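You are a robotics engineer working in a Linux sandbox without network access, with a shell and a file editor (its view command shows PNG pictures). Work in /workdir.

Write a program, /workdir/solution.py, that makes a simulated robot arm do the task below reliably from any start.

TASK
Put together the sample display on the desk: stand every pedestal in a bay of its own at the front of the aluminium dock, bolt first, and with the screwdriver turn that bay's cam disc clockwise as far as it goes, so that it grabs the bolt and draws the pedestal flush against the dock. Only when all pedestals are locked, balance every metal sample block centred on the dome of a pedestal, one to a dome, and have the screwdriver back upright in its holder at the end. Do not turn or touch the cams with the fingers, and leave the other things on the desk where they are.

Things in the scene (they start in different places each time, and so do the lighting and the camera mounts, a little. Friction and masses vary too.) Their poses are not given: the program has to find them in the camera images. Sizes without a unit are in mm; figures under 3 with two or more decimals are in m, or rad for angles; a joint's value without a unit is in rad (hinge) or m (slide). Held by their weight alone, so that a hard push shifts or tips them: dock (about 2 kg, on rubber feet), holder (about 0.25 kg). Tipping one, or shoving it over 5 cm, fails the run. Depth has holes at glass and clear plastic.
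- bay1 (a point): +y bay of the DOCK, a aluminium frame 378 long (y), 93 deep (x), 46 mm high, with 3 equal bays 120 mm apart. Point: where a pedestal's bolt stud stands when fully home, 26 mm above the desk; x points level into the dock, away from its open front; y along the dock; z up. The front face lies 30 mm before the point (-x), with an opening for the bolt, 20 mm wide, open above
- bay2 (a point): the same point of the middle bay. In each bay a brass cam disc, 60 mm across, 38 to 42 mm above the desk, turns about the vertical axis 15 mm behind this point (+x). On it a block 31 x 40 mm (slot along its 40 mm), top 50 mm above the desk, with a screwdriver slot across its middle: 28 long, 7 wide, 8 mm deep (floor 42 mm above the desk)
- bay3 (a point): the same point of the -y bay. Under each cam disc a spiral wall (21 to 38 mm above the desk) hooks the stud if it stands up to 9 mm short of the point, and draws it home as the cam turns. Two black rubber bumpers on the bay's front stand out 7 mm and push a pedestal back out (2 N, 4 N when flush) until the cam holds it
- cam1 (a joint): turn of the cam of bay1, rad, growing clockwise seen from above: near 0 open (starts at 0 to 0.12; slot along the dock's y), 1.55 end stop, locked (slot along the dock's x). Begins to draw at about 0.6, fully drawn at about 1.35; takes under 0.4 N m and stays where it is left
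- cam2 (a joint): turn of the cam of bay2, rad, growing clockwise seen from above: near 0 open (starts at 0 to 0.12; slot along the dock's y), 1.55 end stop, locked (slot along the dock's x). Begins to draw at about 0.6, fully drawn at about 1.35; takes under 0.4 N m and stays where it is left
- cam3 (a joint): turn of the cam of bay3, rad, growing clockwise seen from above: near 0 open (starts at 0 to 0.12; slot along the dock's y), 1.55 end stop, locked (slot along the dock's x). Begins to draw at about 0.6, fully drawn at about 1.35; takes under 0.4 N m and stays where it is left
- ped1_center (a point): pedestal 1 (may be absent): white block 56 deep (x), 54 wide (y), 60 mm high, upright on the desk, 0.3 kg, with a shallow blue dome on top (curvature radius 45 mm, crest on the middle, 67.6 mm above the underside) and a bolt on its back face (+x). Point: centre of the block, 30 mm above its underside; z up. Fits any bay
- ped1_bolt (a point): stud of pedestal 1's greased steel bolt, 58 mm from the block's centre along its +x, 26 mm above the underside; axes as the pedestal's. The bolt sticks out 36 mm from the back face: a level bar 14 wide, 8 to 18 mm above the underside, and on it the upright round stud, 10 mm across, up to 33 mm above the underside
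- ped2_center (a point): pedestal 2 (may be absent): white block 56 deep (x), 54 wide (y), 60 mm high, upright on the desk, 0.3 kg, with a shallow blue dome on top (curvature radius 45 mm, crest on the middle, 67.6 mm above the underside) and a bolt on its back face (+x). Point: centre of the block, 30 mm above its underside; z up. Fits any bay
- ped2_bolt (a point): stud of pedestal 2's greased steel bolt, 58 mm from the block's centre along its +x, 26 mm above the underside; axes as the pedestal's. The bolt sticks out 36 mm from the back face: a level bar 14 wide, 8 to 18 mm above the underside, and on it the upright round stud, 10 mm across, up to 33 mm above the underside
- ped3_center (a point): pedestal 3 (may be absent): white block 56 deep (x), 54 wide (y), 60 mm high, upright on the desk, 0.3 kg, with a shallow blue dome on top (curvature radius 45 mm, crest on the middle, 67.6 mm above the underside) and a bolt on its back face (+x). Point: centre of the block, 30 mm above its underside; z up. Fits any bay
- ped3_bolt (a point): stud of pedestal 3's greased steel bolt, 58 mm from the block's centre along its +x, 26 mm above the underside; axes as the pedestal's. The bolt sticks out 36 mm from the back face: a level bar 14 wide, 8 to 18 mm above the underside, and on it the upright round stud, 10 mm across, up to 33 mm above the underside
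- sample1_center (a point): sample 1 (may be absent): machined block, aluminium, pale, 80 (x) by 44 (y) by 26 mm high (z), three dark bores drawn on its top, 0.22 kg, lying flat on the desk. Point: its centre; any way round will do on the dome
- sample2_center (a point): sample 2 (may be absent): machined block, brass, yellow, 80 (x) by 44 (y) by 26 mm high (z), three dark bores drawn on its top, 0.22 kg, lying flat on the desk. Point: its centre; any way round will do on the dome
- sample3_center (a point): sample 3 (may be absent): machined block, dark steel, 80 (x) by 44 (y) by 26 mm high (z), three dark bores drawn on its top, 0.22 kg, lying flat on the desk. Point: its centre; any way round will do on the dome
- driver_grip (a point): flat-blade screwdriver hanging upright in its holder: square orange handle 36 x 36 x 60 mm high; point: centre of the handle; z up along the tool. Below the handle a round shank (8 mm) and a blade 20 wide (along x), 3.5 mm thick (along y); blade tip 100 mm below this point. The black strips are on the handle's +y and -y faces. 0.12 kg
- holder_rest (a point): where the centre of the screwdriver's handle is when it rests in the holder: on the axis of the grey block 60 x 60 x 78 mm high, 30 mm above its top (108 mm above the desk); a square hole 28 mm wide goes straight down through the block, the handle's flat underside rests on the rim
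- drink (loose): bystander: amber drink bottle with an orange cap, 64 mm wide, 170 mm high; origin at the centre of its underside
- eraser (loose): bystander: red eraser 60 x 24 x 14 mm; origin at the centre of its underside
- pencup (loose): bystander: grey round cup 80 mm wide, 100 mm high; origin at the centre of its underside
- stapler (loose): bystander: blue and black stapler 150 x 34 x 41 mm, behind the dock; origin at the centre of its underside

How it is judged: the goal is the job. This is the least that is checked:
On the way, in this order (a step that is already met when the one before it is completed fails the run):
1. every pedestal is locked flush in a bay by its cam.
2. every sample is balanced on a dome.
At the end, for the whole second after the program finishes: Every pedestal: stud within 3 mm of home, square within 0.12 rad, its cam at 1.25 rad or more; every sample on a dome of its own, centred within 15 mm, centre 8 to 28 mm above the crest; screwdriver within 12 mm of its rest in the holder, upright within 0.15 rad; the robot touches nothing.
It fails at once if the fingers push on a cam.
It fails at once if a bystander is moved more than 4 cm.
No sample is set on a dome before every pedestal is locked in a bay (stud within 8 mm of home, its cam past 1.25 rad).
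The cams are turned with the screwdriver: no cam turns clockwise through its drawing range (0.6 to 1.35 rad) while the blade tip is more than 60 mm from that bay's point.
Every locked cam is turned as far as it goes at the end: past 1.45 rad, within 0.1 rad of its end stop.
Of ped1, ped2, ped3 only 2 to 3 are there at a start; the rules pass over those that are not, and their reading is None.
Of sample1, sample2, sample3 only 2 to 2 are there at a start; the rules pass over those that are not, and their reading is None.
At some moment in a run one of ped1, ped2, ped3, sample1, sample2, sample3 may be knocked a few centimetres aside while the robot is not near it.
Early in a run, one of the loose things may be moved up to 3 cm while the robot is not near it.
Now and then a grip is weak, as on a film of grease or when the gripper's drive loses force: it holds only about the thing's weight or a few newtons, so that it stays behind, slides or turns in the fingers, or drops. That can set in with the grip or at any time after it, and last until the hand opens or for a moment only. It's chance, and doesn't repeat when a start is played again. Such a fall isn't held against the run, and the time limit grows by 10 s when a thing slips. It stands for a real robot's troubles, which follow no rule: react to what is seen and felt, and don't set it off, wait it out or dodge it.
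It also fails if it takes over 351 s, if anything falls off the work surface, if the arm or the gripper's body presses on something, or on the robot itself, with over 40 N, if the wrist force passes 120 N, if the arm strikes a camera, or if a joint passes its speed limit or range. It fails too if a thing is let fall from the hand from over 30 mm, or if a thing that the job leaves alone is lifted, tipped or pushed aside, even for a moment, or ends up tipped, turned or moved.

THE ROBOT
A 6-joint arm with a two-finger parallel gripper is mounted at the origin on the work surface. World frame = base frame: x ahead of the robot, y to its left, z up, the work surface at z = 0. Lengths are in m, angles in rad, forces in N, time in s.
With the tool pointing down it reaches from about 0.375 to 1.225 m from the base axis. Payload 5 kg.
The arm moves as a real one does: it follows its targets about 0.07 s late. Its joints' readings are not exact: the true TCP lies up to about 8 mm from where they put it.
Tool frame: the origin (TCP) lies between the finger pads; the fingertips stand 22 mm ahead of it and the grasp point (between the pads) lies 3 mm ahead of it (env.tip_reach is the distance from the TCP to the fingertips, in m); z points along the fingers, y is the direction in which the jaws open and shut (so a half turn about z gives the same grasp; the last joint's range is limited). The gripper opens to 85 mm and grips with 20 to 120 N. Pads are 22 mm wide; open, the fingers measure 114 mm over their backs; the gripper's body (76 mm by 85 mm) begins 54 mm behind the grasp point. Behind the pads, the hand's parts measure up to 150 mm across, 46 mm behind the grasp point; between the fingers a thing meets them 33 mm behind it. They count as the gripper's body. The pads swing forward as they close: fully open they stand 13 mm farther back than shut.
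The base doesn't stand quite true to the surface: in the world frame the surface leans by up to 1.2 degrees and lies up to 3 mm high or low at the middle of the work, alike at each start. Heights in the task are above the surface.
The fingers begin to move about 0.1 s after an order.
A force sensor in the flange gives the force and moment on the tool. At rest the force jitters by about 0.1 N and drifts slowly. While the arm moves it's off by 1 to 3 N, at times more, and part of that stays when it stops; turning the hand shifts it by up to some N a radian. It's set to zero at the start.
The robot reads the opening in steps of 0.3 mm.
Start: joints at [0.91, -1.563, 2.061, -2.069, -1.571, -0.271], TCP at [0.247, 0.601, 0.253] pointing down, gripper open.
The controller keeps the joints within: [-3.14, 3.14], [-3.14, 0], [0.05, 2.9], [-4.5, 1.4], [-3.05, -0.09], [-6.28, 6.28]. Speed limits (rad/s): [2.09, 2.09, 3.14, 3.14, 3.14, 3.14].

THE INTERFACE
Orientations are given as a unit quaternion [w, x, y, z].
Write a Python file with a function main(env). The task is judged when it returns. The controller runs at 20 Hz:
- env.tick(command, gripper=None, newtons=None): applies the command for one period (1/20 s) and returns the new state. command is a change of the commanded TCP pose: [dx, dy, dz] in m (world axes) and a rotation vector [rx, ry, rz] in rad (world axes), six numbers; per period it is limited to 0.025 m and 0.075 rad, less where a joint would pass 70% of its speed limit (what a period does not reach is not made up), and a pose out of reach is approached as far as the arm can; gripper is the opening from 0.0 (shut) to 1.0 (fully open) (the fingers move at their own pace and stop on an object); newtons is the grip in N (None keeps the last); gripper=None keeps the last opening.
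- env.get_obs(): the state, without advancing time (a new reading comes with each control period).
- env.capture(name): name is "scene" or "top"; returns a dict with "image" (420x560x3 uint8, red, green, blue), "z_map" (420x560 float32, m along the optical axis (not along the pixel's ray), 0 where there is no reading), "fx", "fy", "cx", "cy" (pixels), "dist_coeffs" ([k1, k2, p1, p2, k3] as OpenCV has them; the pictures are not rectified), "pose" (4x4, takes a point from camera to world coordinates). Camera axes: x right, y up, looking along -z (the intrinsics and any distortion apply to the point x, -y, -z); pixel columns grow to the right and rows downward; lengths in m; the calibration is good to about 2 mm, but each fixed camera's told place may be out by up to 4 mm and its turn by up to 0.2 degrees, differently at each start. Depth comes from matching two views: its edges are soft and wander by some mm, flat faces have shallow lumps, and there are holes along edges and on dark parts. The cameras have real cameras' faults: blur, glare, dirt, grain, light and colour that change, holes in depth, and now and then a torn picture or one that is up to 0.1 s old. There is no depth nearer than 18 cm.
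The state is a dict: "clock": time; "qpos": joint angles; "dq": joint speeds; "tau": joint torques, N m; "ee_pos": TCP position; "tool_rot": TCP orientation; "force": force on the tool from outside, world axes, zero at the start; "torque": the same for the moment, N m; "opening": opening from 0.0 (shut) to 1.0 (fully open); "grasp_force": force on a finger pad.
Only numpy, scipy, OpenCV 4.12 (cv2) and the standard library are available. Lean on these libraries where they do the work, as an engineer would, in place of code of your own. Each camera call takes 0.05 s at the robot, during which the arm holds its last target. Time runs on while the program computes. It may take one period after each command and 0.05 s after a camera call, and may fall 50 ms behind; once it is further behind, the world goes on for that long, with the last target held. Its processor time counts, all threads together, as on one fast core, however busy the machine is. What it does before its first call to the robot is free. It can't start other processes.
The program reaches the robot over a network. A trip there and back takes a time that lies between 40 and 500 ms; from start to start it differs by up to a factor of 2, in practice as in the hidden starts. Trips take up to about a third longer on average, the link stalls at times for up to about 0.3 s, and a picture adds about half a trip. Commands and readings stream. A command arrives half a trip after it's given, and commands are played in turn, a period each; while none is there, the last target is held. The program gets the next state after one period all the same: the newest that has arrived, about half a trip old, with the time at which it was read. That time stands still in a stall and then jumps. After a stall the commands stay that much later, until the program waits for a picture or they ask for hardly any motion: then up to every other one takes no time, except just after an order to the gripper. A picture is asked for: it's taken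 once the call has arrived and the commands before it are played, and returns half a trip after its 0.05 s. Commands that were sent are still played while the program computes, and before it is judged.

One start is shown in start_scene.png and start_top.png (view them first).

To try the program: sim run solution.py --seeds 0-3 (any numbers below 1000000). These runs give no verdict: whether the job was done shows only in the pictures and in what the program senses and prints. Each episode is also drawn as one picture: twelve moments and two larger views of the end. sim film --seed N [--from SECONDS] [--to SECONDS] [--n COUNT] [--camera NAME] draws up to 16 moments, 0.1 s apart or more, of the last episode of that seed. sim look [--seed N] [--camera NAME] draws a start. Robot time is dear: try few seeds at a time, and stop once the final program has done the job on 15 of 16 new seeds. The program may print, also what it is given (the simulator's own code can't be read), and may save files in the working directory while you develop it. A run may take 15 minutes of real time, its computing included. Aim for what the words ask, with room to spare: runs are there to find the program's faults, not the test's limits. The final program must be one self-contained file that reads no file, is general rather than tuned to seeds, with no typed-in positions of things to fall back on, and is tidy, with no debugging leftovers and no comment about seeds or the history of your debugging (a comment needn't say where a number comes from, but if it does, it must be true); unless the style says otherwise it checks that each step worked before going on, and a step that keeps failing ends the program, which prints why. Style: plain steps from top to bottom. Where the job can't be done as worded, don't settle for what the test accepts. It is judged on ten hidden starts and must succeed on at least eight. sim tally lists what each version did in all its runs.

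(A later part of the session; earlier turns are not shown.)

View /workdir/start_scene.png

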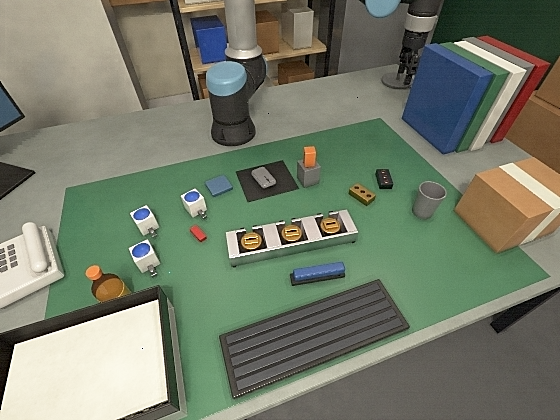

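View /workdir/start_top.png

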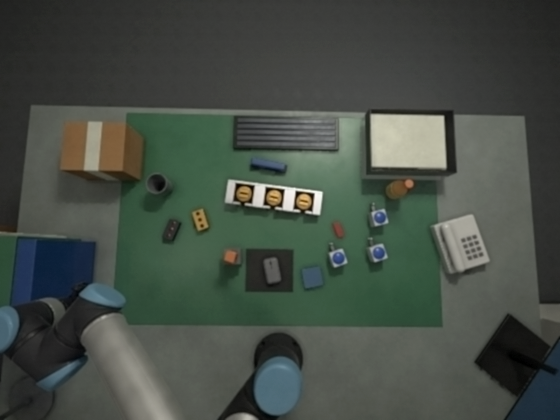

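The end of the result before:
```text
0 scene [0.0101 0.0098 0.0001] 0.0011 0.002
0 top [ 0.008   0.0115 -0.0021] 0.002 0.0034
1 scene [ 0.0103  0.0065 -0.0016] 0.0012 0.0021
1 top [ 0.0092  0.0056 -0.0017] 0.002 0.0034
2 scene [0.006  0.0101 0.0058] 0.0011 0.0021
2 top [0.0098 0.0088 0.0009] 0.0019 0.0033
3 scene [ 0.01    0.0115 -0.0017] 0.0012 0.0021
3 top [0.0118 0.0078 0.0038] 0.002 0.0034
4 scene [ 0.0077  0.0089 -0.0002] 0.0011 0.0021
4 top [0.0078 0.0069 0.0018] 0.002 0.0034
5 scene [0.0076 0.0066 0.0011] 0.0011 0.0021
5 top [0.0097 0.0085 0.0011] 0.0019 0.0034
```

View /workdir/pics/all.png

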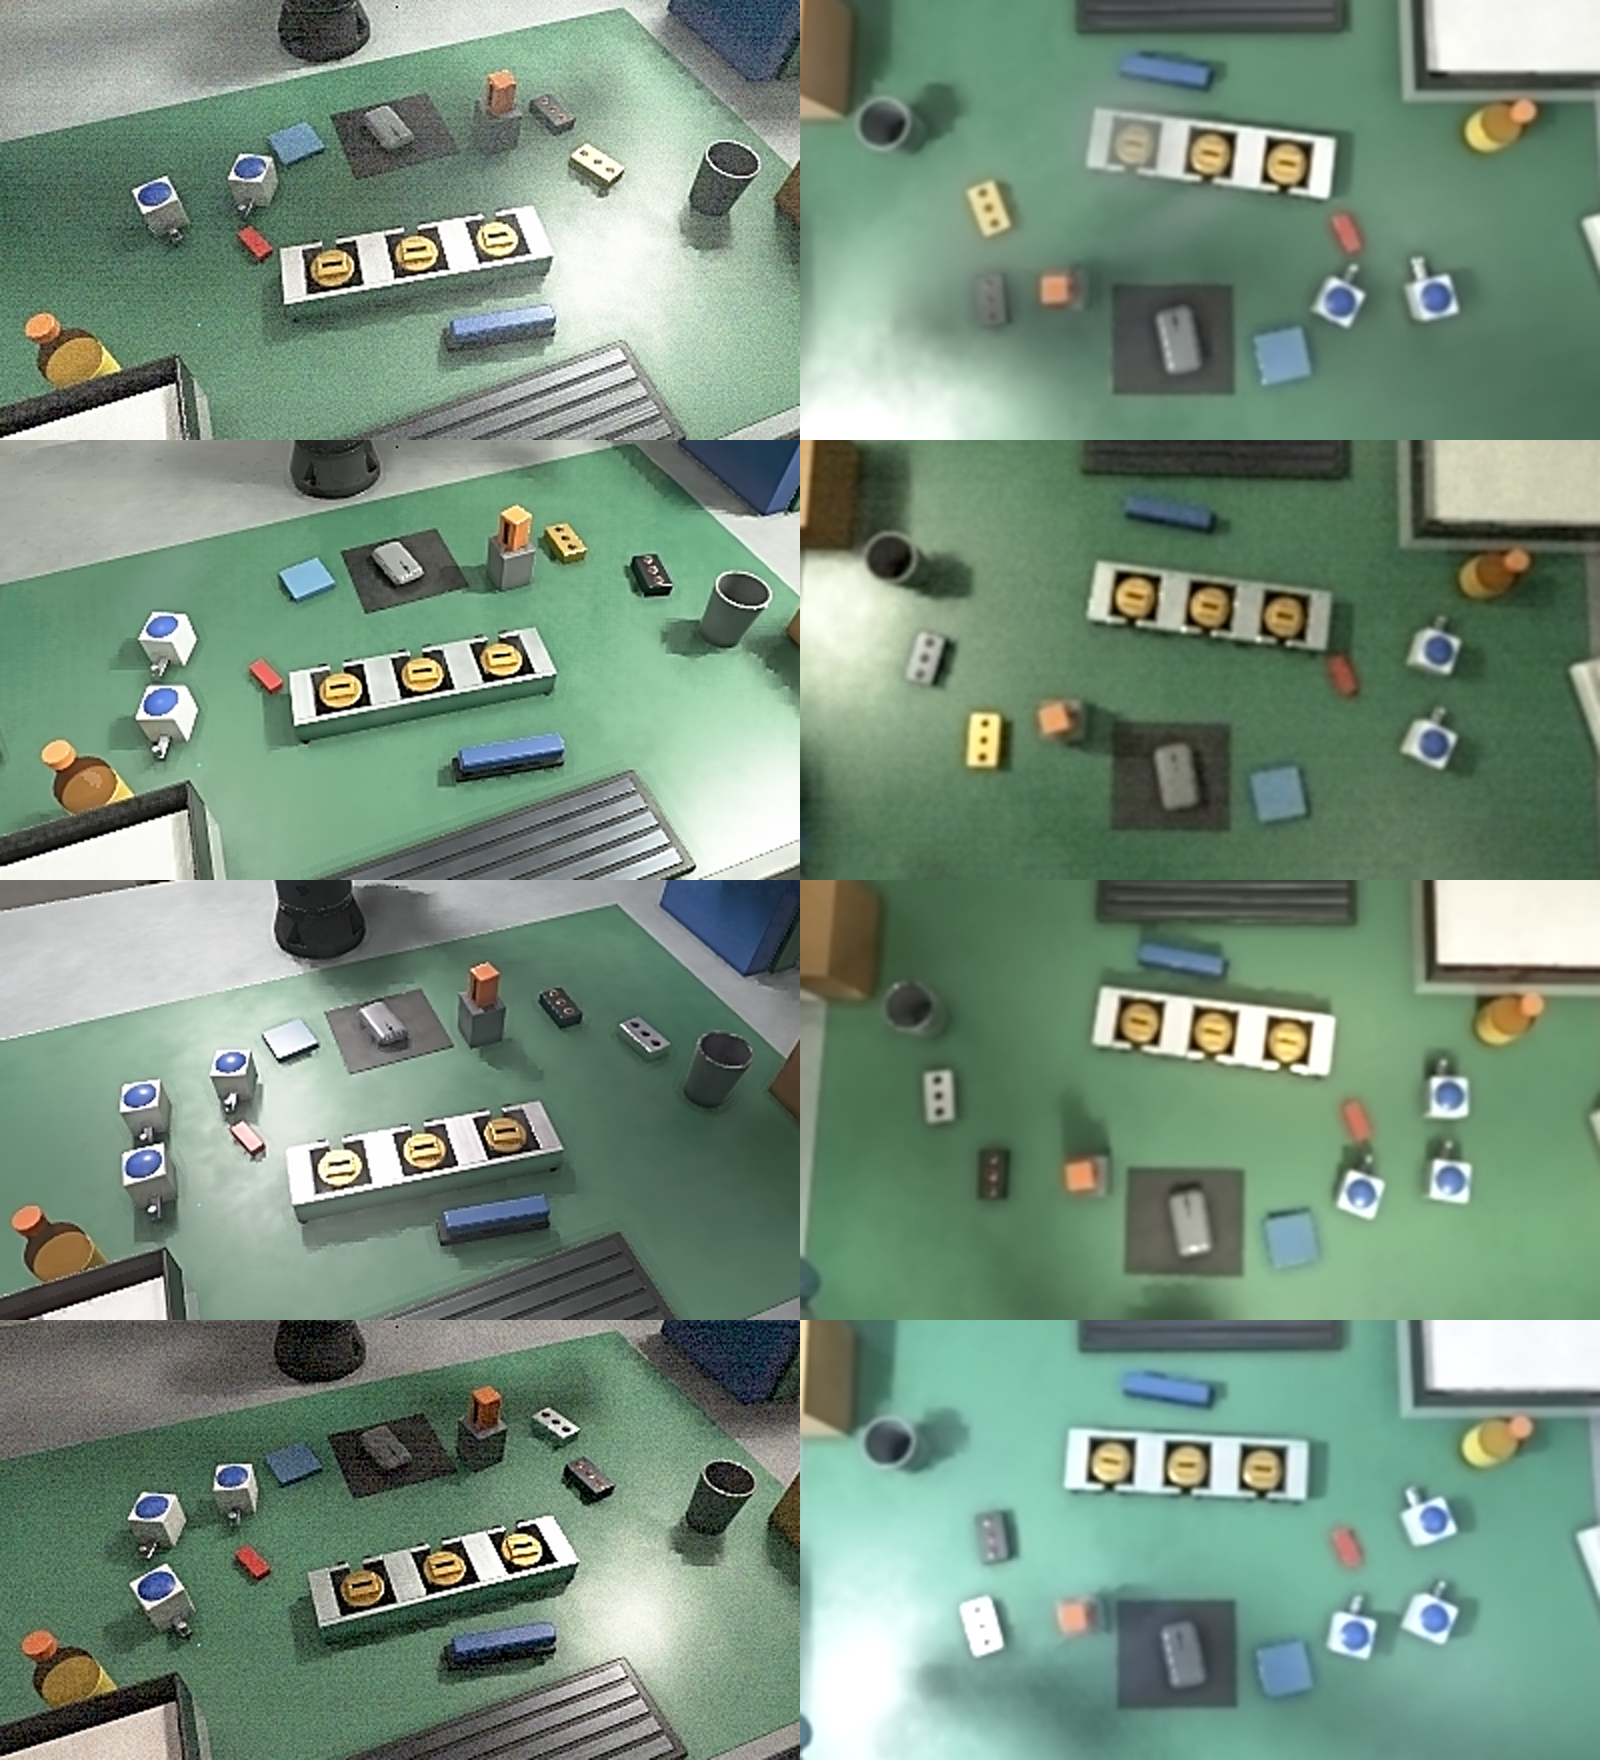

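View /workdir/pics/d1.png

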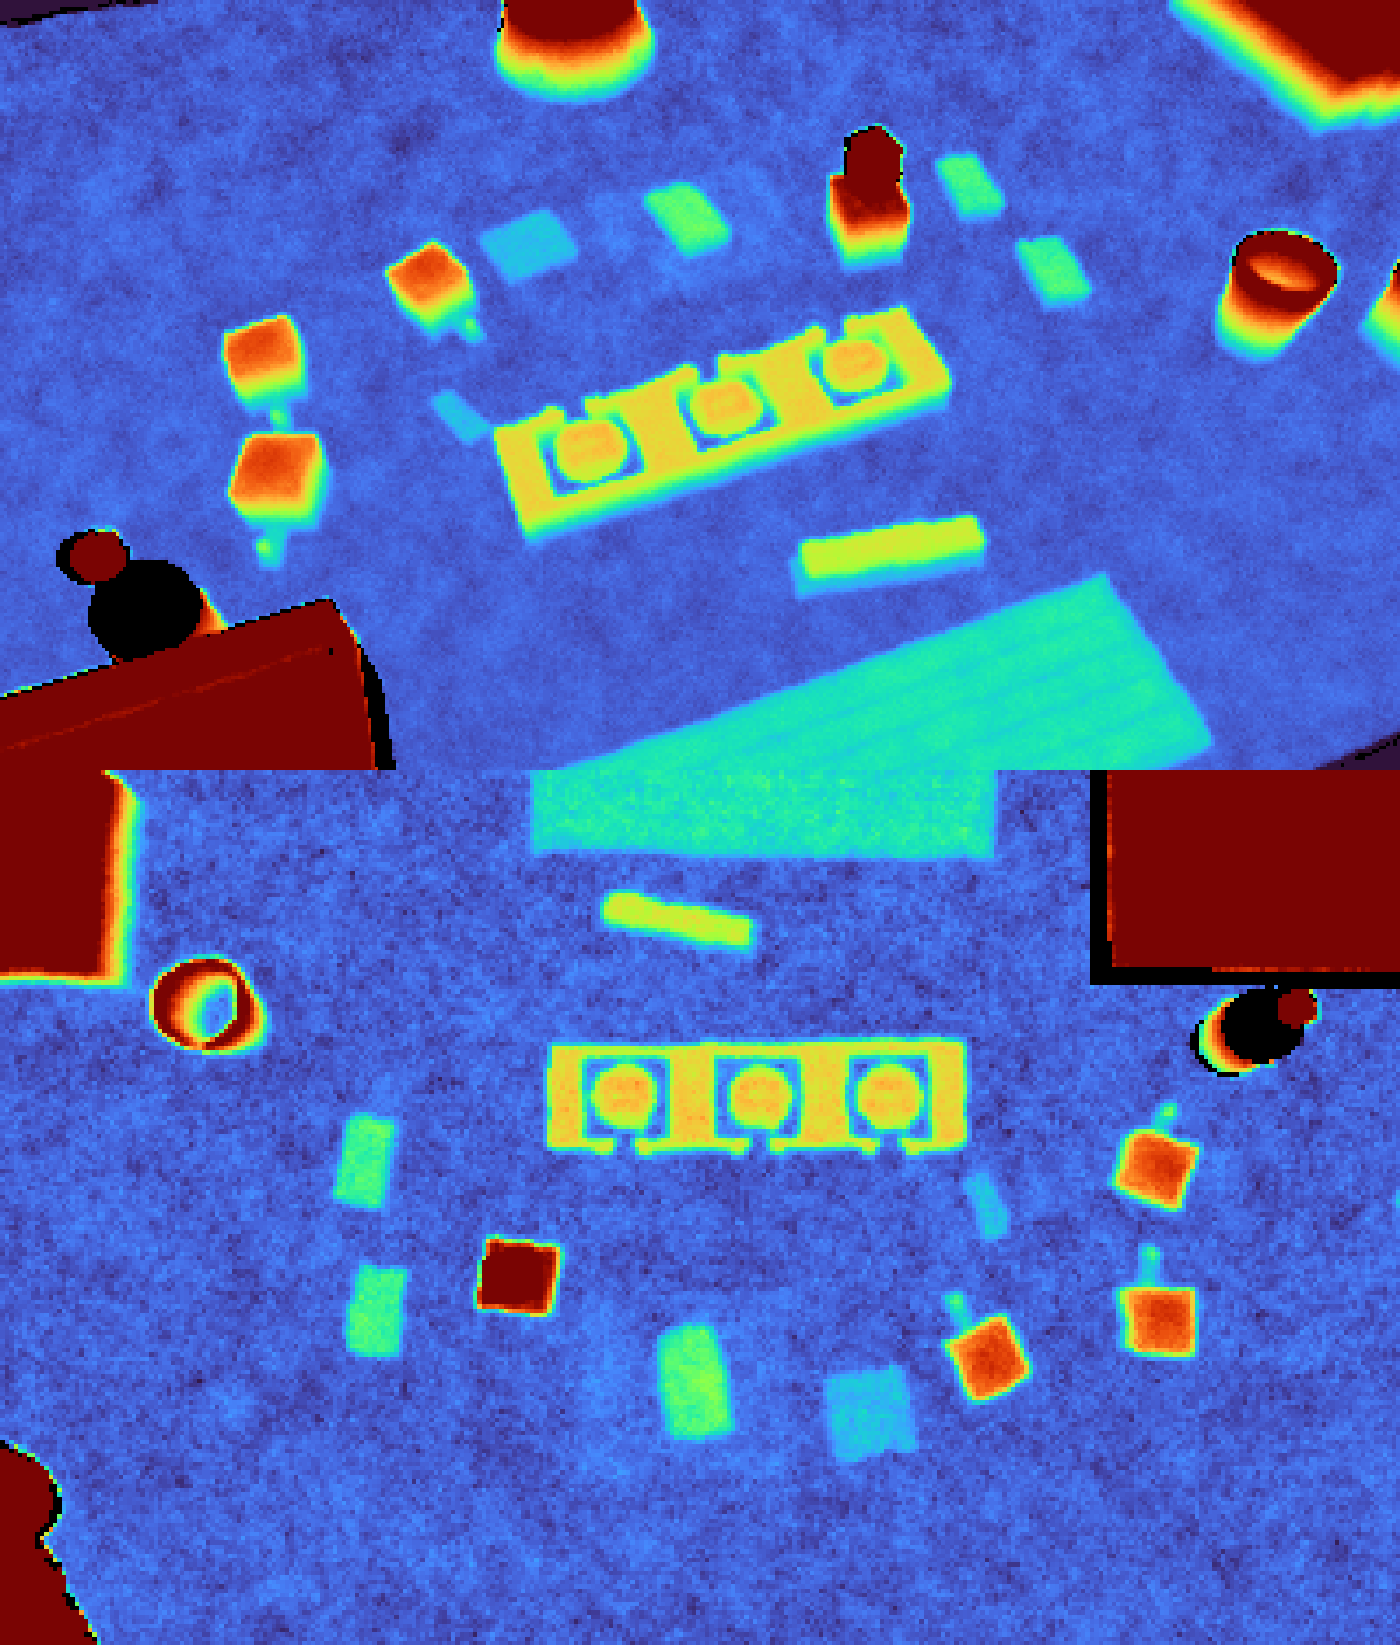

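```bash
cd /workdir; cat > view3.py <<'E'
import numpy as np,pickle,glob,cv2
fs=sorted(glob.glob('data/cap_*.pkl'))
D=pickle.load(open(fs[1],'rb'))
s=D['scene']
im=np.mean([c['image'] for c in s],0).astype('u1')[...,::-1]
def crop(a): return cv2.resize(a[140:275,120:390],None,fx=6,fy=6,interpolation=0)
Z=np.array([c['z_map'] for c in s])
sd=Z.std(0)
g=np.hypot(*np.gradient(np.median(Z,0)))
o=crop(im).copy()
cv2.imwrite('pics/z.png',np.vstack([o,crop(cv2.applyColorMap(np.clip(g/.02*255,0,255).astype('u1'),cv2.COLORMAP_TURBO))]))
np.set_printoptions(linewidth=200)
for z in Z: print((z[238,132:156]*1000).round().astype(int))
print(im[238,132:156,2])
for z in Z: print((z[225:255,270]*1000).round().astype(int))
print(im[225:255,270,2])
E
python3 view3.py
```

View /workdir/pics/z.png

```text
[918 919 919 920 919 918 900 862 848 844 841 840 839 838 834 832 835 836 838 837 841 841 841 840]
[916 915 922 916 918 920 900 855 841 841 837 835 835 833 838 838 834 834 836 839 842 842 840 841]
[920 919 917 910 915 917 902 864 847 844 841 840 839 839 837 837 837 837 838 839 838 839 842 842]
[916 914 916 918 915 913   0 855 842 839 838 837 834 832 838 835 834 836 832 836 839 842 841 847]
[914 913 916 914 920 916 903 864 843 840 843 841 838 831 836 837 835 834 838 839 838 840 843 847]
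[916 916 918 917 913 913 903 866 846 844 839 837 839 836 838 836 833 837 837 839 842 841 840 841]
[ 92  91  89  89  89  81  68 249 249 157  48  52  62  68  69  69  69  68  70  71  70  66  53  40]
[888 887 888 888 885 884 887 889 903 912 921 919 916 903 872 858 856 857 864 864 864 871 874 874 883 884 888 884 882 877]
[895 892 889 887 888 883 885 891 906 915 920 914 912 905 877 858 854 858 860 862 864 869 872 878 879 886 886 881 881 877]
[892 891 888 892 890 883 883 891 903 918 922 916 912 907 876 858 854 860 861 864 862 872 878 880 883 885 885 878 875 872]
[889 889 888 890 886 883 884 889 898   0   0   0   0   0 874 856 855 854 861 862 865 866 872 876 875 885 887 884 879 876]
[890 894 892 894 888 888 885 890 898   0   0   0 920 906 872 857 858 856 858 865 867 869 873 873 878 885 885 884 879 876]
[888 887 891 890 888 889 888 900 913 918 919 920 915 893 864 859 857 856 855 863 868 870 873 878 877 881 884 883 883 881]
[115  96 124 134 134 139 134 116  57   1   1   0   0   0 225 244 201  46  64  75  76  74  69  61  48  61  74  94 100 102]
```

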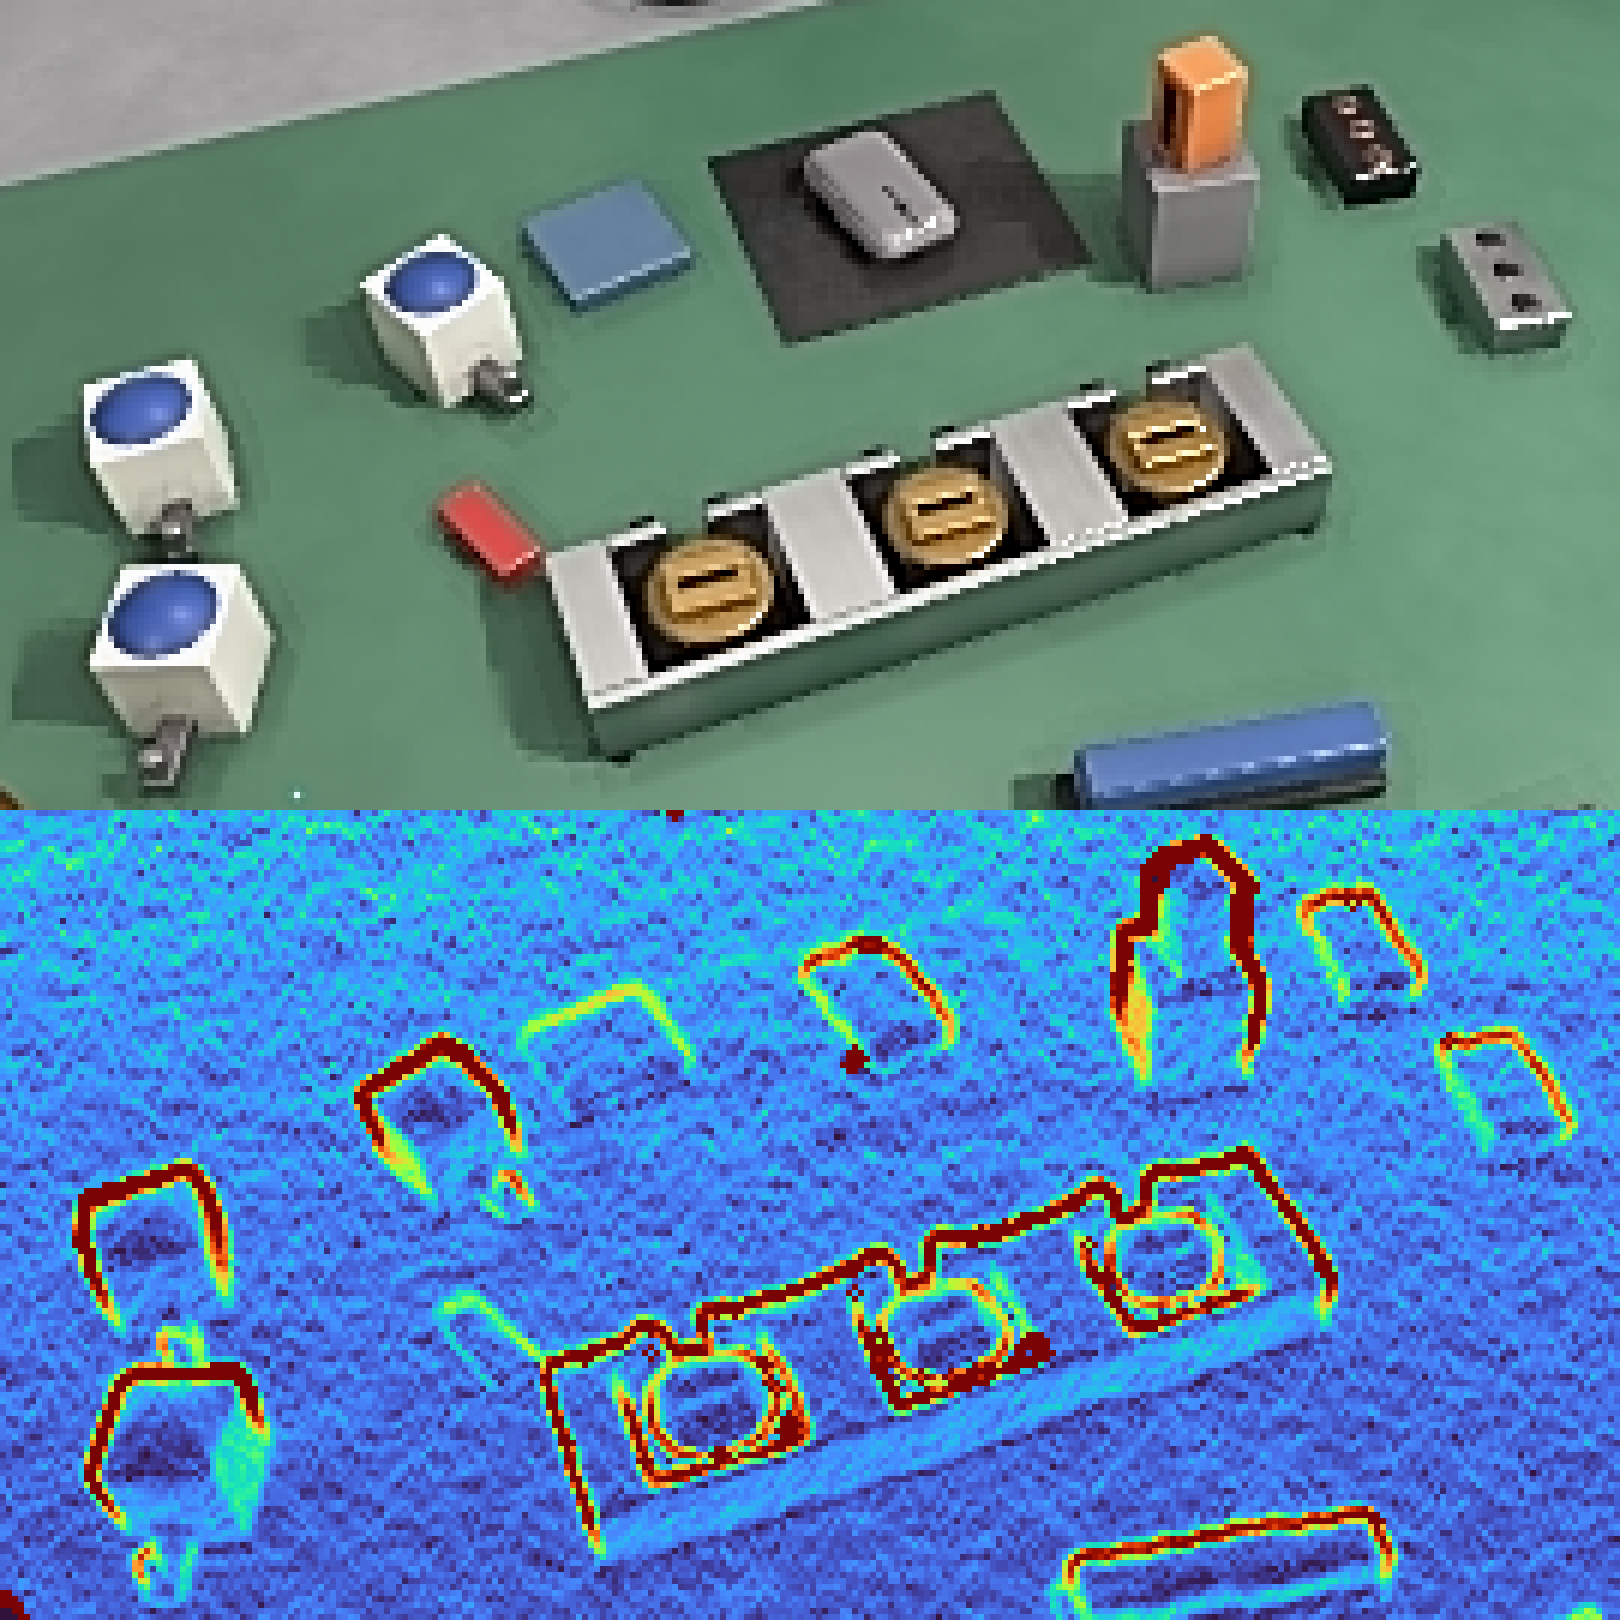

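```bash
cd /workdir; cat > vis.py <<'E'
import warnings
from dataclasses import dataclass

import cv2
import numpy as np
from scipy import ndimage, optimize
from scipy.spatial.transform import Rotation

cv2.setNumThreads(1)
MM = 1e-3


def turn(yaw):
    c, s = np.cos(yaw), np.sin(yaw)
    return np.array([[c, -s, 0], [s, c, 0], [0, 0, 1]])


def wrap(angle, period=2 * np.pi):
    return (angle + period / 2) % period - period / 2


@dataclass
class Pose:
    p: np.ndarray
    yaw: float

    def at(self, x=0.0, y=0.0, z=0.0):
        return Pose(self.p + turn(self.yaw) @ [x, y, z], self.yaw)

    def local(self, point):
        return (point - self.p) @ turn(self.yaw)


class Shape:
    """Boxes (x0, x1, y0, y1, z0, z1) and level circles (x, y, z, r) in mm, sampled along edges and over faces."""

    def __init__(self, boxes, circles=(), lines=(), box_edges=True, step=3):
        self.boxes = np.reshape(boxes, (-1, 3, 2)) * MM
        lines = [np.array(line, float) for line in lines]
        faces = []
        for box in np.reshape(boxes, (-1, 3, 2)).astype(float):
            for a in range(3):
                b, c = (a + 1) % 3, (a + 2) % 3
                for side in box[b]:
                    for other in box[c]:
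                        ends = box.T.copy()
                        ends[:, b], ends[:, c] = side, other
                        if box_edges:
                            lines.append(ends)
                for side in box[a]:
                    axes = [np.arange(lo + 5, hi - 4.9, 2 * step) if hi - lo > 10 else [(lo + hi) / 2] for lo, hi in box]
                    axes[a] = [side]
                    faces.append(np.stack(np.meshgrid(*axes), -1).reshape(-1, 3))
        points, tangents = [], []
        for a, b in lines:
            n = max(1, int(np.linalg.norm(b - a) / step))
            points.append(a + np.outer((np.arange(n) + 0.5) / n, b - a))
            tangents.append(np.tile((b - a) / np.linalg.norm(b - a), (n, 1)))
        for x, y, z, r in circles:
            t = np.arange(0, 2 * np.pi, step / r)
            points.append(np.c_[x + r * np.cos(t), y + r * np.sin(t), z + 0 * t])
            tangents.append(np.c_[-np.sin(t), np.cos(t), 0 * t])
        self.edges, self.tangents = np.vstack(points) * MM, np.vstack(tangents)
        self.faces = np.vstack(faces) * MM

    def in_sight(self, points, eye):
        """Which of its own points the shape does not hide from the eye."""
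        rays = (eye - points)[:, None, :, None]
        t = (self.boxes[None] - points[:, None, :, None]) / rays
        enter, leave = t.min(3).max(2), t.max(3).min(2)
        return ~(leave > np.maximum(enter, 0) + 2e-4).any(1)


class View:
    def __init__(self, shots, desk=np.eye(4)):
        first = shots[0]
        self.focal = np.array([first["fx"], first["fy"]])
        self.centre = np.array([first["cx"], first["cy"]])
        self.pose = np.linalg.inv(desk) @ first["pose"]
        self.eye = self.pose[:3, 3]
        self.image = cv2.GaussianBlur(np.median([s["image"] for s in shots], 0).astype("f4"), (0, 0), 0.6)
        depths = np.array([s["z_map"] for s in shots])
        count = (depths > 0).sum(0)
        self.depth = np.where(count > 0, depths.sum(0) / np.maximum(count, 1), np.nan).astype("f4")

    def project(self, points):
        q = (points - self.eye) @ self.pose[:3, :3]
        return self.centre + self.focal * q[..., :2] * [1, -1] / -q[..., 2:], -q[..., 2]

    @staticmethod
    def read(picture, pixels, how=cv2.INTER_LINEAR):
        return cv2.remap(picture, np.atleast_3d(pixels).reshape(-1, pixels.shape[-2], 2).astype("f4"), None, how, borderMode=cv2.BORDER_REPLICATE)

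    def cloud(self, zoom=1):
        depth = self.depth.copy()
        depth[~(np.hypot(*np.gradient(depth)) < 0.012)] = np.nan
        depth = cv2.resize(depth, None, fx=zoom, fy=zoom)
        v, u = (np.indices(depth.shape, "f4") + 0.5) / zoom - 0.5
        rays = np.stack([(u - self.centre[0]) / self.focal[0], (self.centre[1] - v) / self.focal[1], -np.ones_like(u)], -1)
        known = np.isfinite(depth)
        return (rays[known] * depth[known, None]) @ self.pose[:3, :3].T + self.eye

    def gap(self, points):
        pixels, depth = self.project(points)
        return self.read(self.depth, pixels, cv2.INTER_NEAREST)[0] - depth

    def support(self, shape, pose):
        points = shape.faces[shape.in_sight(shape.faces, pose.local(self.eye))] @ turn(pose.yaw).T + pose.p
        gap = self.gap(points)
        on, behind = np.sum(abs(gap) < 0.010), np.sum(gap >= 0.010)
        return on / max(on + behind, 0.3 * len(gap))

    def fit(self, shape, guess, reach=0.006, swing=0.12):
        keep = shape.in_sight(shape.edges, guess.local(self.eye))
        keep &= ~(self.gap(shape.edges @ turn(guess.yaw).T + guess.p) < -0.025)
        edges, tangents = shape.edges[keep], shape.tangents[keep]
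        world = edges @ turn(guess.yaw).T + guess.p
        along = self.project(world + MM * tangents @ turn(guess.yaw).T)[0] - self.project(world)[0]
        across = 0.6 * along[:, ::-1] * [1, -1] / np.linalg.norm(along, axis=1, keepdims=True)
        radius = np.linalg.norm(edges[:, :2], axis=1).max()

        def contrast(shifts, yaw):
            pixels = self.project(edges @ turn(yaw).T + guess.p + shifts[:, None])[0]
            step = self.read(self.image, pixels + across) - self.read(self.image, pixels - across)
            return np.sqrt(np.linalg.norm(step, axis=2) + 5).mean(1)

        span = np.arange(-reach, reach + 1e-6, 1.5 * MM)
        shifts = np.stack(np.meshgrid(span, span, [0]), -1).reshape(-1, 3)
        yaws = guess.yaw + np.linspace(-swing, swing, 2 * int(np.ceil(swing * radius / 0.002)) + 1)
        scores = np.array([contrast(shifts, yaw) for yaw in yaws])
        i, j = np.unravel_index(scores.argmax(), scores.shape)
        start = np.r_[shifts[j, :2], yaws[i] * radius] / MM
        best = optimize.minimize(lambda v: -contrast(np.array([[v[0], v[1], 0]]) * MM, v[2] * MM / radius)[0], start, method="Nelder-Mead",
                                 options=dict(initial_simplex=start + np.vstack([np.zeros(3), np.eye(3)]), xatol=0.05, fatol=1e-3))
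        self.score = -best.fun
        return Pose(guess.p + np.r_[best.x[:2], 0] * MM, best.x[2] * MM / radius)


def find_desk(view):
    points = view.cloud()
    points = points[(abs(points[:, 2]) < 0.025) & (abs(np.linalg.norm(points[:, :2], axis=1) - 0.6) < 0.25) & (points[:, 0] > 0.3)][::5]
    A = np.c_[points[:, :2], np.ones(len(points))]
    near = np.ones(len(points), bool)
    for limit in (0.008, 0.005, 0.003, 0.0025, 0.0025):
        plane = np.linalg.lstsq(A[near], points[near, 2], rcond=None)[0]
        near = abs(A @ plane - points[:, 2]) < limit
    frame = np.eye(4)
    frame[:3, :3] = Rotation.from_rotvec([plane[1], -plane[0], 0]).as_matrix()
    frame[2, 3] = plane[2]
    return frame


class Relief:
    CELL, CORNER, SIZE = 0.003, np.array([0.2, -0.7]), (270, 467)

    def __init__(self, view):
        points = view.cloud(2)
        cells = ((points[:, :2] - self.CORNER) / self.CELL).round().astype(int)
        keep = ((cells >= 0) & (cells < self.SIZE)).all(1) & (points[:, 2] < 0.2)
        self.height = np.zeros(self.SIZE, "f4")
        np.maximum.at(self.height, tuple(cells[keep].T), points[keep, 2])
        self.height = cv2.medianBlur(self.height, 3)

    def blobs(self, low, high, length, width, slack=0.012):
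        mask = ndimage.binary_opening((self.height > low) & (self.height < high), np.ones((2, 2)))
        found = []
        for outline in cv2.findContours(mask.astype("u1"), cv2.RETR_EXTERNAL, cv2.CHAIN_APPROX_SIMPLE)[0]:
            corners = cv2.boxPoints(cv2.minAreaRect(outline[:, 0, ::-1].copy())) * self.CELL + self.CORNER
            short, long = sorted(np.diff(corners[:3], axis=0), key=np.linalg.norm)
            size = np.linalg.norm([long, short], axis=1) + self.CELL
            if (abs(size - [length, width]) < slack).all():
                found.append((Pose(np.r_[corners.mean(0), 0], wrap(np.arctan2(long[1], long[0]), np.pi)),size))
        return found

PEDESTAL = Shape([(-28, 28, -27, 27, 0, 60), (28, 64, -7, 7, 8, 18)], circles=[(0, 0, 60, 25)])
SAMPLE = Shape([(-40, 40, -22, 22, 0, 26)])
DOCK = Shape([(-45, 48, -189, 189, 6, 46)], circles=[(0, y, 42, 30) for y in (-120, 0, 120)], box_edges=False,
             lines=[((-45,-189,46),(48,-189,46)),((-45,189,46),(48,189,46)),((-45,-189,46),(-45,189,46)),((48,-189,46),(48,189,46))])
DOCK.boxes[0,2,1]=.042
HOLDER = Shape([(-30, 30, -30, 30, 0, 78)])
HANDLE = Shape([(-18, 18, -18, 18, 70, 130)])
E
cat > t1.py <<'E'
from vis import *
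import pickle,glob,time
np.set_printoptions(precision=1,suppress=True,linewidth=200)
def draw(v,shape,pose,img,Z):
    k=shape.in_sight(shape.edges,pose.local(v.eye))
    for u in v.project(shape.edges[k]@turn(pose.yaw).T+pose.p)[0]:
        cv2.circle(img,tuple(((u+.5)*Z-.5).round().astype(int)),1,(255,0,255),-1)
def ortho(v,pose,z,X,Y,res=.25):
    x,y=np.meshgrid(np.arange(X,-X,-res),np.arange(Y,-Y,-res),indexing='ij')
    P=np.stack([x,y,0*x+z],-1)*MM@turn(pose.yaw).T+pose.p
    return cv2.remap(v.image,v.project(P)[0].astype('f4'),None,cv2.INTER_CUBIC)
if __name__=='__main__':
  O={'scene':[],'top':[]}
  for k,f in enumerate(sorted(glob.glob('data/cap_*.pkl'))):
    D=pickle.load(open(f,'rb')); res={}
    for n in D:
        t=time.time()
        desk=find_desk(View(D[n][:5])); v=View(D[n][:3],desk); R=Relief(v); t1=time.time()
        img=cv2.resize(v.image,None,fx=5,fy=5,interpolation=cv2.INTER_CUBIC).clip(0,255).astype('u1')
        out=[]
        for name,shape,a,sw,z in (('dock',DOCK,(.036,.055,.378,.093,.025),.02,0),('ped',PEDESTAL,(.052,.075,.056,.054),.15,0),('sample',SAMPLE,(.019,.034,.08,.044),.15,0),('holder',HOLDER,(.068,.15,.06,.06,.02),.15,0),('handle',HANDLE,(.125,.15,.036,.036),.3,.008)):
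            for g,size in R.blobs(*a):
                g.yaw=wrap(g.yaw-np.pi/2,np.pi) if name=='dock' else g.yaw if name=='sample' else wrap(g.yaw,np.pi/2); g.p[2]=z
                p=v.fit(shape,g,swing=sw); draw(v,shape,p,img,5)
                out.append((name,p))
                if n=='scene':print(k,n,name,size*1e3,p.p*1e3,'%.3f'%p.yaw,'d',(p.p-g.p)*1e3,'%.3f sc %.1f sup %.2f'%(p.yaw-g.yaw,v.score,v.support(shape,p)))
                if name=='dock': O[n].append(ortho(v,p,46,70,200))
        res[n]=out
        if n=='scene': cv2.imwrite(f'pics/f{k}.png',img[600:1500,500:2200,::-1])
    print('time',t1-t,time.time()-t1)
    for name,p in res['scene']:
        q=min([q for m,q in res['top'] if m==name] or [p],key=lambda q:np.linalg.norm(q.p-p.p)); print('   ',name,(q.p-p.p)[:2]*1e3,'%.3f'%(q.yaw-p.yaw),end='')
    print()
  cv2.imwrite('pics/o.png',np.vstack([np.mean(O[n],0) for n in O])[...,::-1])
E
python3 t1.py
```

View /workdir/pics/o.png

View /workdir/pics/f1.png

```text
0 scene ped [51. 51.] [ 402.9 -382.7    0. ] -0.037 d [-4.1 -3.7  0. ] -0.037 sc 7.9 sup 0.97
0 scene ped [48. 48.] [ 377.  -229.1    0. ] -0.093 d [-4.5 -1.6  0. ] -0.093 sc 8.2 sup 0.73
0 scene sample [78. 42.] [496.9 431.7   0. ] 0.019 d [-4.6  2.2  0. ] 0.019 sc 8.1 sup 0.96
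0 scene sample [73.8 42.3] [393.8 348.3   0. ] -0.023 d [-5.8  4.1  0. ] -0.082 sc 8.7 sup 0.98
0 scene sample [89.5 50.1] [339.   33.4   0. ] 0.232 d [-8.1  6.2  0. ] 0.034 sc 6.4 sup 1.00
0 scene holder [66.6 43.3] [427.5 208.5   0. ] -0.613 d [-5.8 13.8  0. ] 0.172 sc 7.6 sup 0.57
0 scene handle [27. 27.] [420.5 204.2   8. ] -0.289 d [-4.5  4.2  0. ] -0.289 sc 9.3 sup 0.83
time 0.5321235656738281 1.127561092376709
    ped [-7.2  3. ] -0.031    ped [-7.   3.3] 0.053    sample [-6.3  9.1] 0.008    sample [-4.   8.9] 0.022    sample [ 50.8 323.8] -0.233    holder [-14.7   3.6] 0.410    handle [-10.4  12.1] 0.494
1 scene ped [58.  53.3] [ 538.1 -380.3    0. ] -0.343 d [-3.1 -2.1  0. ] -0.021 sc 9.7 sup 0.99
1 scene ped [51. 45.] [ 404.  -381.2    0. ] 0.037 d [-6.  -2.2  0. ] 0.037 sc 9.7 sup 0.92
1 scene ped [56.5 47.7] [ 365.  -229.9    0. ] 0.449 d [-8.5 -0.5  0. ] 0.251 sc 9.4 sup 0.96
1 scene sample [73.9 42.8] [530.5 336.2   0. ] -0.164 d [-3.3  3.3  0. ] -0.053 sc 6.9 sup 0.97
1 scene sample [74.8 40.2] [393.1 318.5   0. ] -0.105 d [-2.   2.8  0. ] -0.034 sc 8.0 sup 0.88
1 scene sample [85.3 50.9] [330.6  31.9   0. ] 0.237 d [-11.1   4.7   0. ] 0.095 sc 8.7 sup 1.00
1 scene holder [55.5 50.6] [428.1 184.5   0. ] -0.107 d [-4.5  4.7  0. ] 0.017 sc 6.3 sup 0.93
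1 scene handle [27. 27.] [427.7 185.2   8. ] 0.114 d [-3.3  6.2  0. ] 0.114 sc 7.9 sup 0.92
time 0.3991849422454834 0.8682835102081299
    ped [ 1.5 -6.3] 0.064    ped [ 0.2 -5.5] -0.028    ped [-1.5 -5.7] 0.049    sample [1.  1.2] 0.010    sample [-0.4 -0.3] 0.036    sample [ 62.1 286.4] -0.306    holder [0. 0.] 0.000    handle [1.9 0.7] -0.236
2 scene ped [48.8 48.1] [ 397.1 -356.     0. ] 0.224 d [-5.5 -0.3  0. ] -0.021 sc 8.9 sup 0.98
2 scene ped [50.7 49.7] [ 391.  -212.7    0. ] -0.480 d [-5.1 -0.4  0. ] 0.078 sc 8.3 sup 0.92
2 scene sample [76.4 42.9] [538.6 327.3   0. ] 0.413 d [-4.3  2.1  0. ] -0.005 sc 9.7 sup 1.00
2 scene sample [75.5 44.4] [396.2 321.    0. ] 0.159 d [-4.8  5.5  0. ] -0.007 sc 6.8 sup 0.96
2 scene sample [90.6 46.8] [327.9  31.4   0. ] 0.204 d [-10.2   4.2   0. ] -0.027 sc 7.1 sup 1.00
2 scene holder [57. 54.] [413.7 199.7   0. ] 0.034 d [-3.8  2.7  0. ] 0.034 sc 5.0 sup 0.93
2 scene handle [30. 27.] [415.  200.8   8. ] -0.303 d [-4.   5.3  0. ] -0.303 sc 6.4 sup 0.92
time 0.27628254890441895 0.19266247749328613
    ped [ 4.3 -0.6] 0.035    ped [ 3.8 -0.4] -0.004    sample [6.1 4.2] -0.004    sample [-0.9  6.7] 0.026    sample [ 67.5 296.2] -0.019    holder [0. 0.] 0.000    handle [2.  6.2] 0.297
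3 scene ped [56.6 52.5] [ 537.3 -373.4    0. ] -0.334 d [-3.8 -1.1  0. ] 0.014 sc 9.6 sup 0.99
3 scene ped [53.9 49.6] [ 391.9 -362.2    0. ] -0.429 d [-6.  -0.4  0. ] -0.011 sc 9.3 sup 0.97
3 scene sample [78.5 46.3] [515.  435.1   0. ] -0.265 d [-3.6  6.   0. ] -0.189 sc 8.2 sup 0.98
3 scene sample [75. 45.] [388.7 336.1   0. ] -0.035 d [-3.3  4.1  0. ] -0.035 sc 8.4 sup 1.00
3 scene holder [65.4 44.4] [424.  197.7   0. ] -0.449 d [-10.5  -4.9   0. ] -0.031 sc 5.3 sup 0.39
3 scene handle [33. 30.] [422.9 210.1   8. ] 0.325 d [-6.6  4.1  0. ] 0.325 sc 8.0 sup 0.93
time 0.2235722541809082 1.403665542602539
    ped [ 6.3 -5.1] 0.035    ped [ 5.5 -3.6] 0.003    sample [ 4.3 -3.7] 0.030    sample [ 4.4 -0.5] 0.005    holder [0. 0.] 0.000    handle [5.4 0.8] -0.261
4 scene ped [54. 51.] [ 533.6 -370.6    0. ] -0.031 d [-3.9 -0.6  0. ] -0.031 sc 8.5 sup 0.93
4 scene ped [54.3 53.9] [ 403.1 -368.9    0. ] -0.135 d [-5.6 -1.9  0. ] 0.007 sc 8.7 sup 0.98
4 scene ped [53.3 45.8] [ 380.3 -231.8    0. ] -0.318 d [-9.2 -0.7  0. ] -0.026 sc 8.7 sup 0.95
4 scene sample [77.8 42. ] [524.8 440.7   0. ] 0.139 d [-2.3  1.3  0. ] -0.079 sc 6.6 sup 0.99
4 scene sample [78. 39.] [399.7 348.8   0. ] -0.009 d [-2.8  1.8  0. ] -0.009 sc 6.7 sup 0.98
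4 scene sample [88.3 51.8] [325.6  30.9   0. ] 0.151 d [-12.1   1.7   0. ] -0.015 sc 7.6 sup 1.00
4 scene holder [59.9 50.6] [399.9 189.8   0. ] -0.025 d [-9.3  5.3  0. ] 0.099 sc 6.7 sup 0.98
4 scene handle [33. 27.] [400.7 189.1   8. ] -0.082 d [-6.3  4.1  0. ] -0.082 sc 7.4 sup 0.94
time 0.2009141445159912 0.21948766708374023
    ped [-2.2 -3.6] 0.049    ped [-2.6 -2.3] 0.002    ped [-1.9 -2.9] -0.012    sample [ 2.  -0.4] 0.009    sample [ 3.1 -5.3] 0.005    sample [ 77.2 312.6] -0.155    holder [0. 0.] 0.000    handle [0.5 6.8] 0.207
5 scene ped [55.1 50.8] [ 539.2 -361.5    0. ] 0.344 d [-4. -1.  0.] -0.023 sc 9.4 sup 0.89
5 scene ped [56.3 50.4] [ 387.2 -356.6    0. ] -0.486 d [-6.7 -2.8  0. ] 0.102 sc 9.0 sup 0.97
5 scene ped [49.4 48.4] [ 364.3 -233.     0. ] -0.271 d [-6.3 -1.6  0. ] -0.106 sc 9.2 sup 0.89
5 scene sample [79.4 44.6] [522.  328.7   0. ] 0.168 d [-4.6  2.8  0. ] 0.026 sc 8.5 sup 0.98
5 scene sample [76. 40.] [383.6 339.3   0. ] 0.318 d [-4.2  2.2  0. ] -0.004 sc 9.5 sup 0.98
5 scene sample [89.1 52.9] [341.6  31.4   0. ] 0.269 d [-2.1  4.5  0. ] 0.113 sc 5.5 sup 1.00
5 scene holder [54.4 52.7] [397.8 182.5   0. ] 0.226 d [-7.2  3.3  0. ] 0.115 sc 7.0 sup 0.95
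5 scene handle [30. 27.] [398.4 182.2   8. ] -0.151 d [-5.6  1.7  0. ] -0.151 sc 7.1 sup 0.92
time 0.21831798553466797 0.22212481498718262
    ped [-3.   0.3] 0.049    ped [-3.8  1. ] 0.022    ped [-3.8  0.7] 0.024    sample [-2.4  4.5] 0.055    sample [-2.1  5. ] -0.026    sample [ 39.8 312.9] 0.022    holder [0. 0.] 0.000    handle [0. 0.] 0.000
numpy/_core/fromnumeric.py:3860: RuntimeWarning: Mean of empty slice.
  return _methods._mean(a, axis=axis, dtype=dtype,
numpy/_core/_methods.py:144: RuntimeWarning: invalid value encountered in scalar divide
  ret = ret.dtype.type(ret / rcount)
[ WARN:0@22.015] global loadsave.cpp:1063 imwrite_ Unsupported depth image for selected encoder is fallbacked to CV_8U.
```

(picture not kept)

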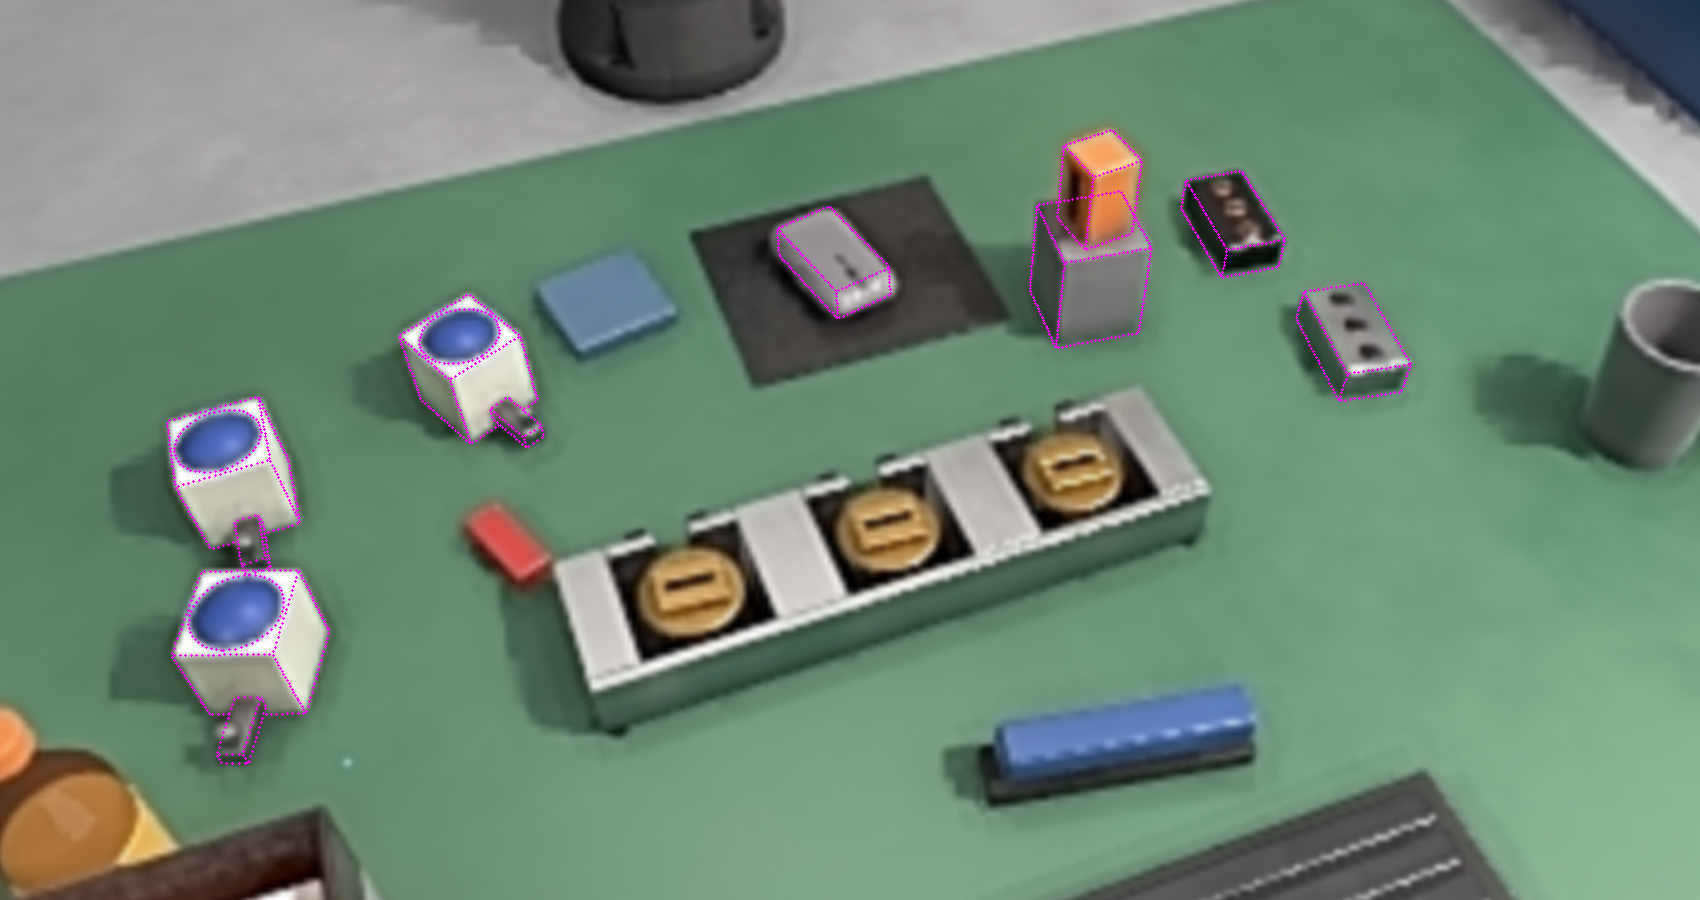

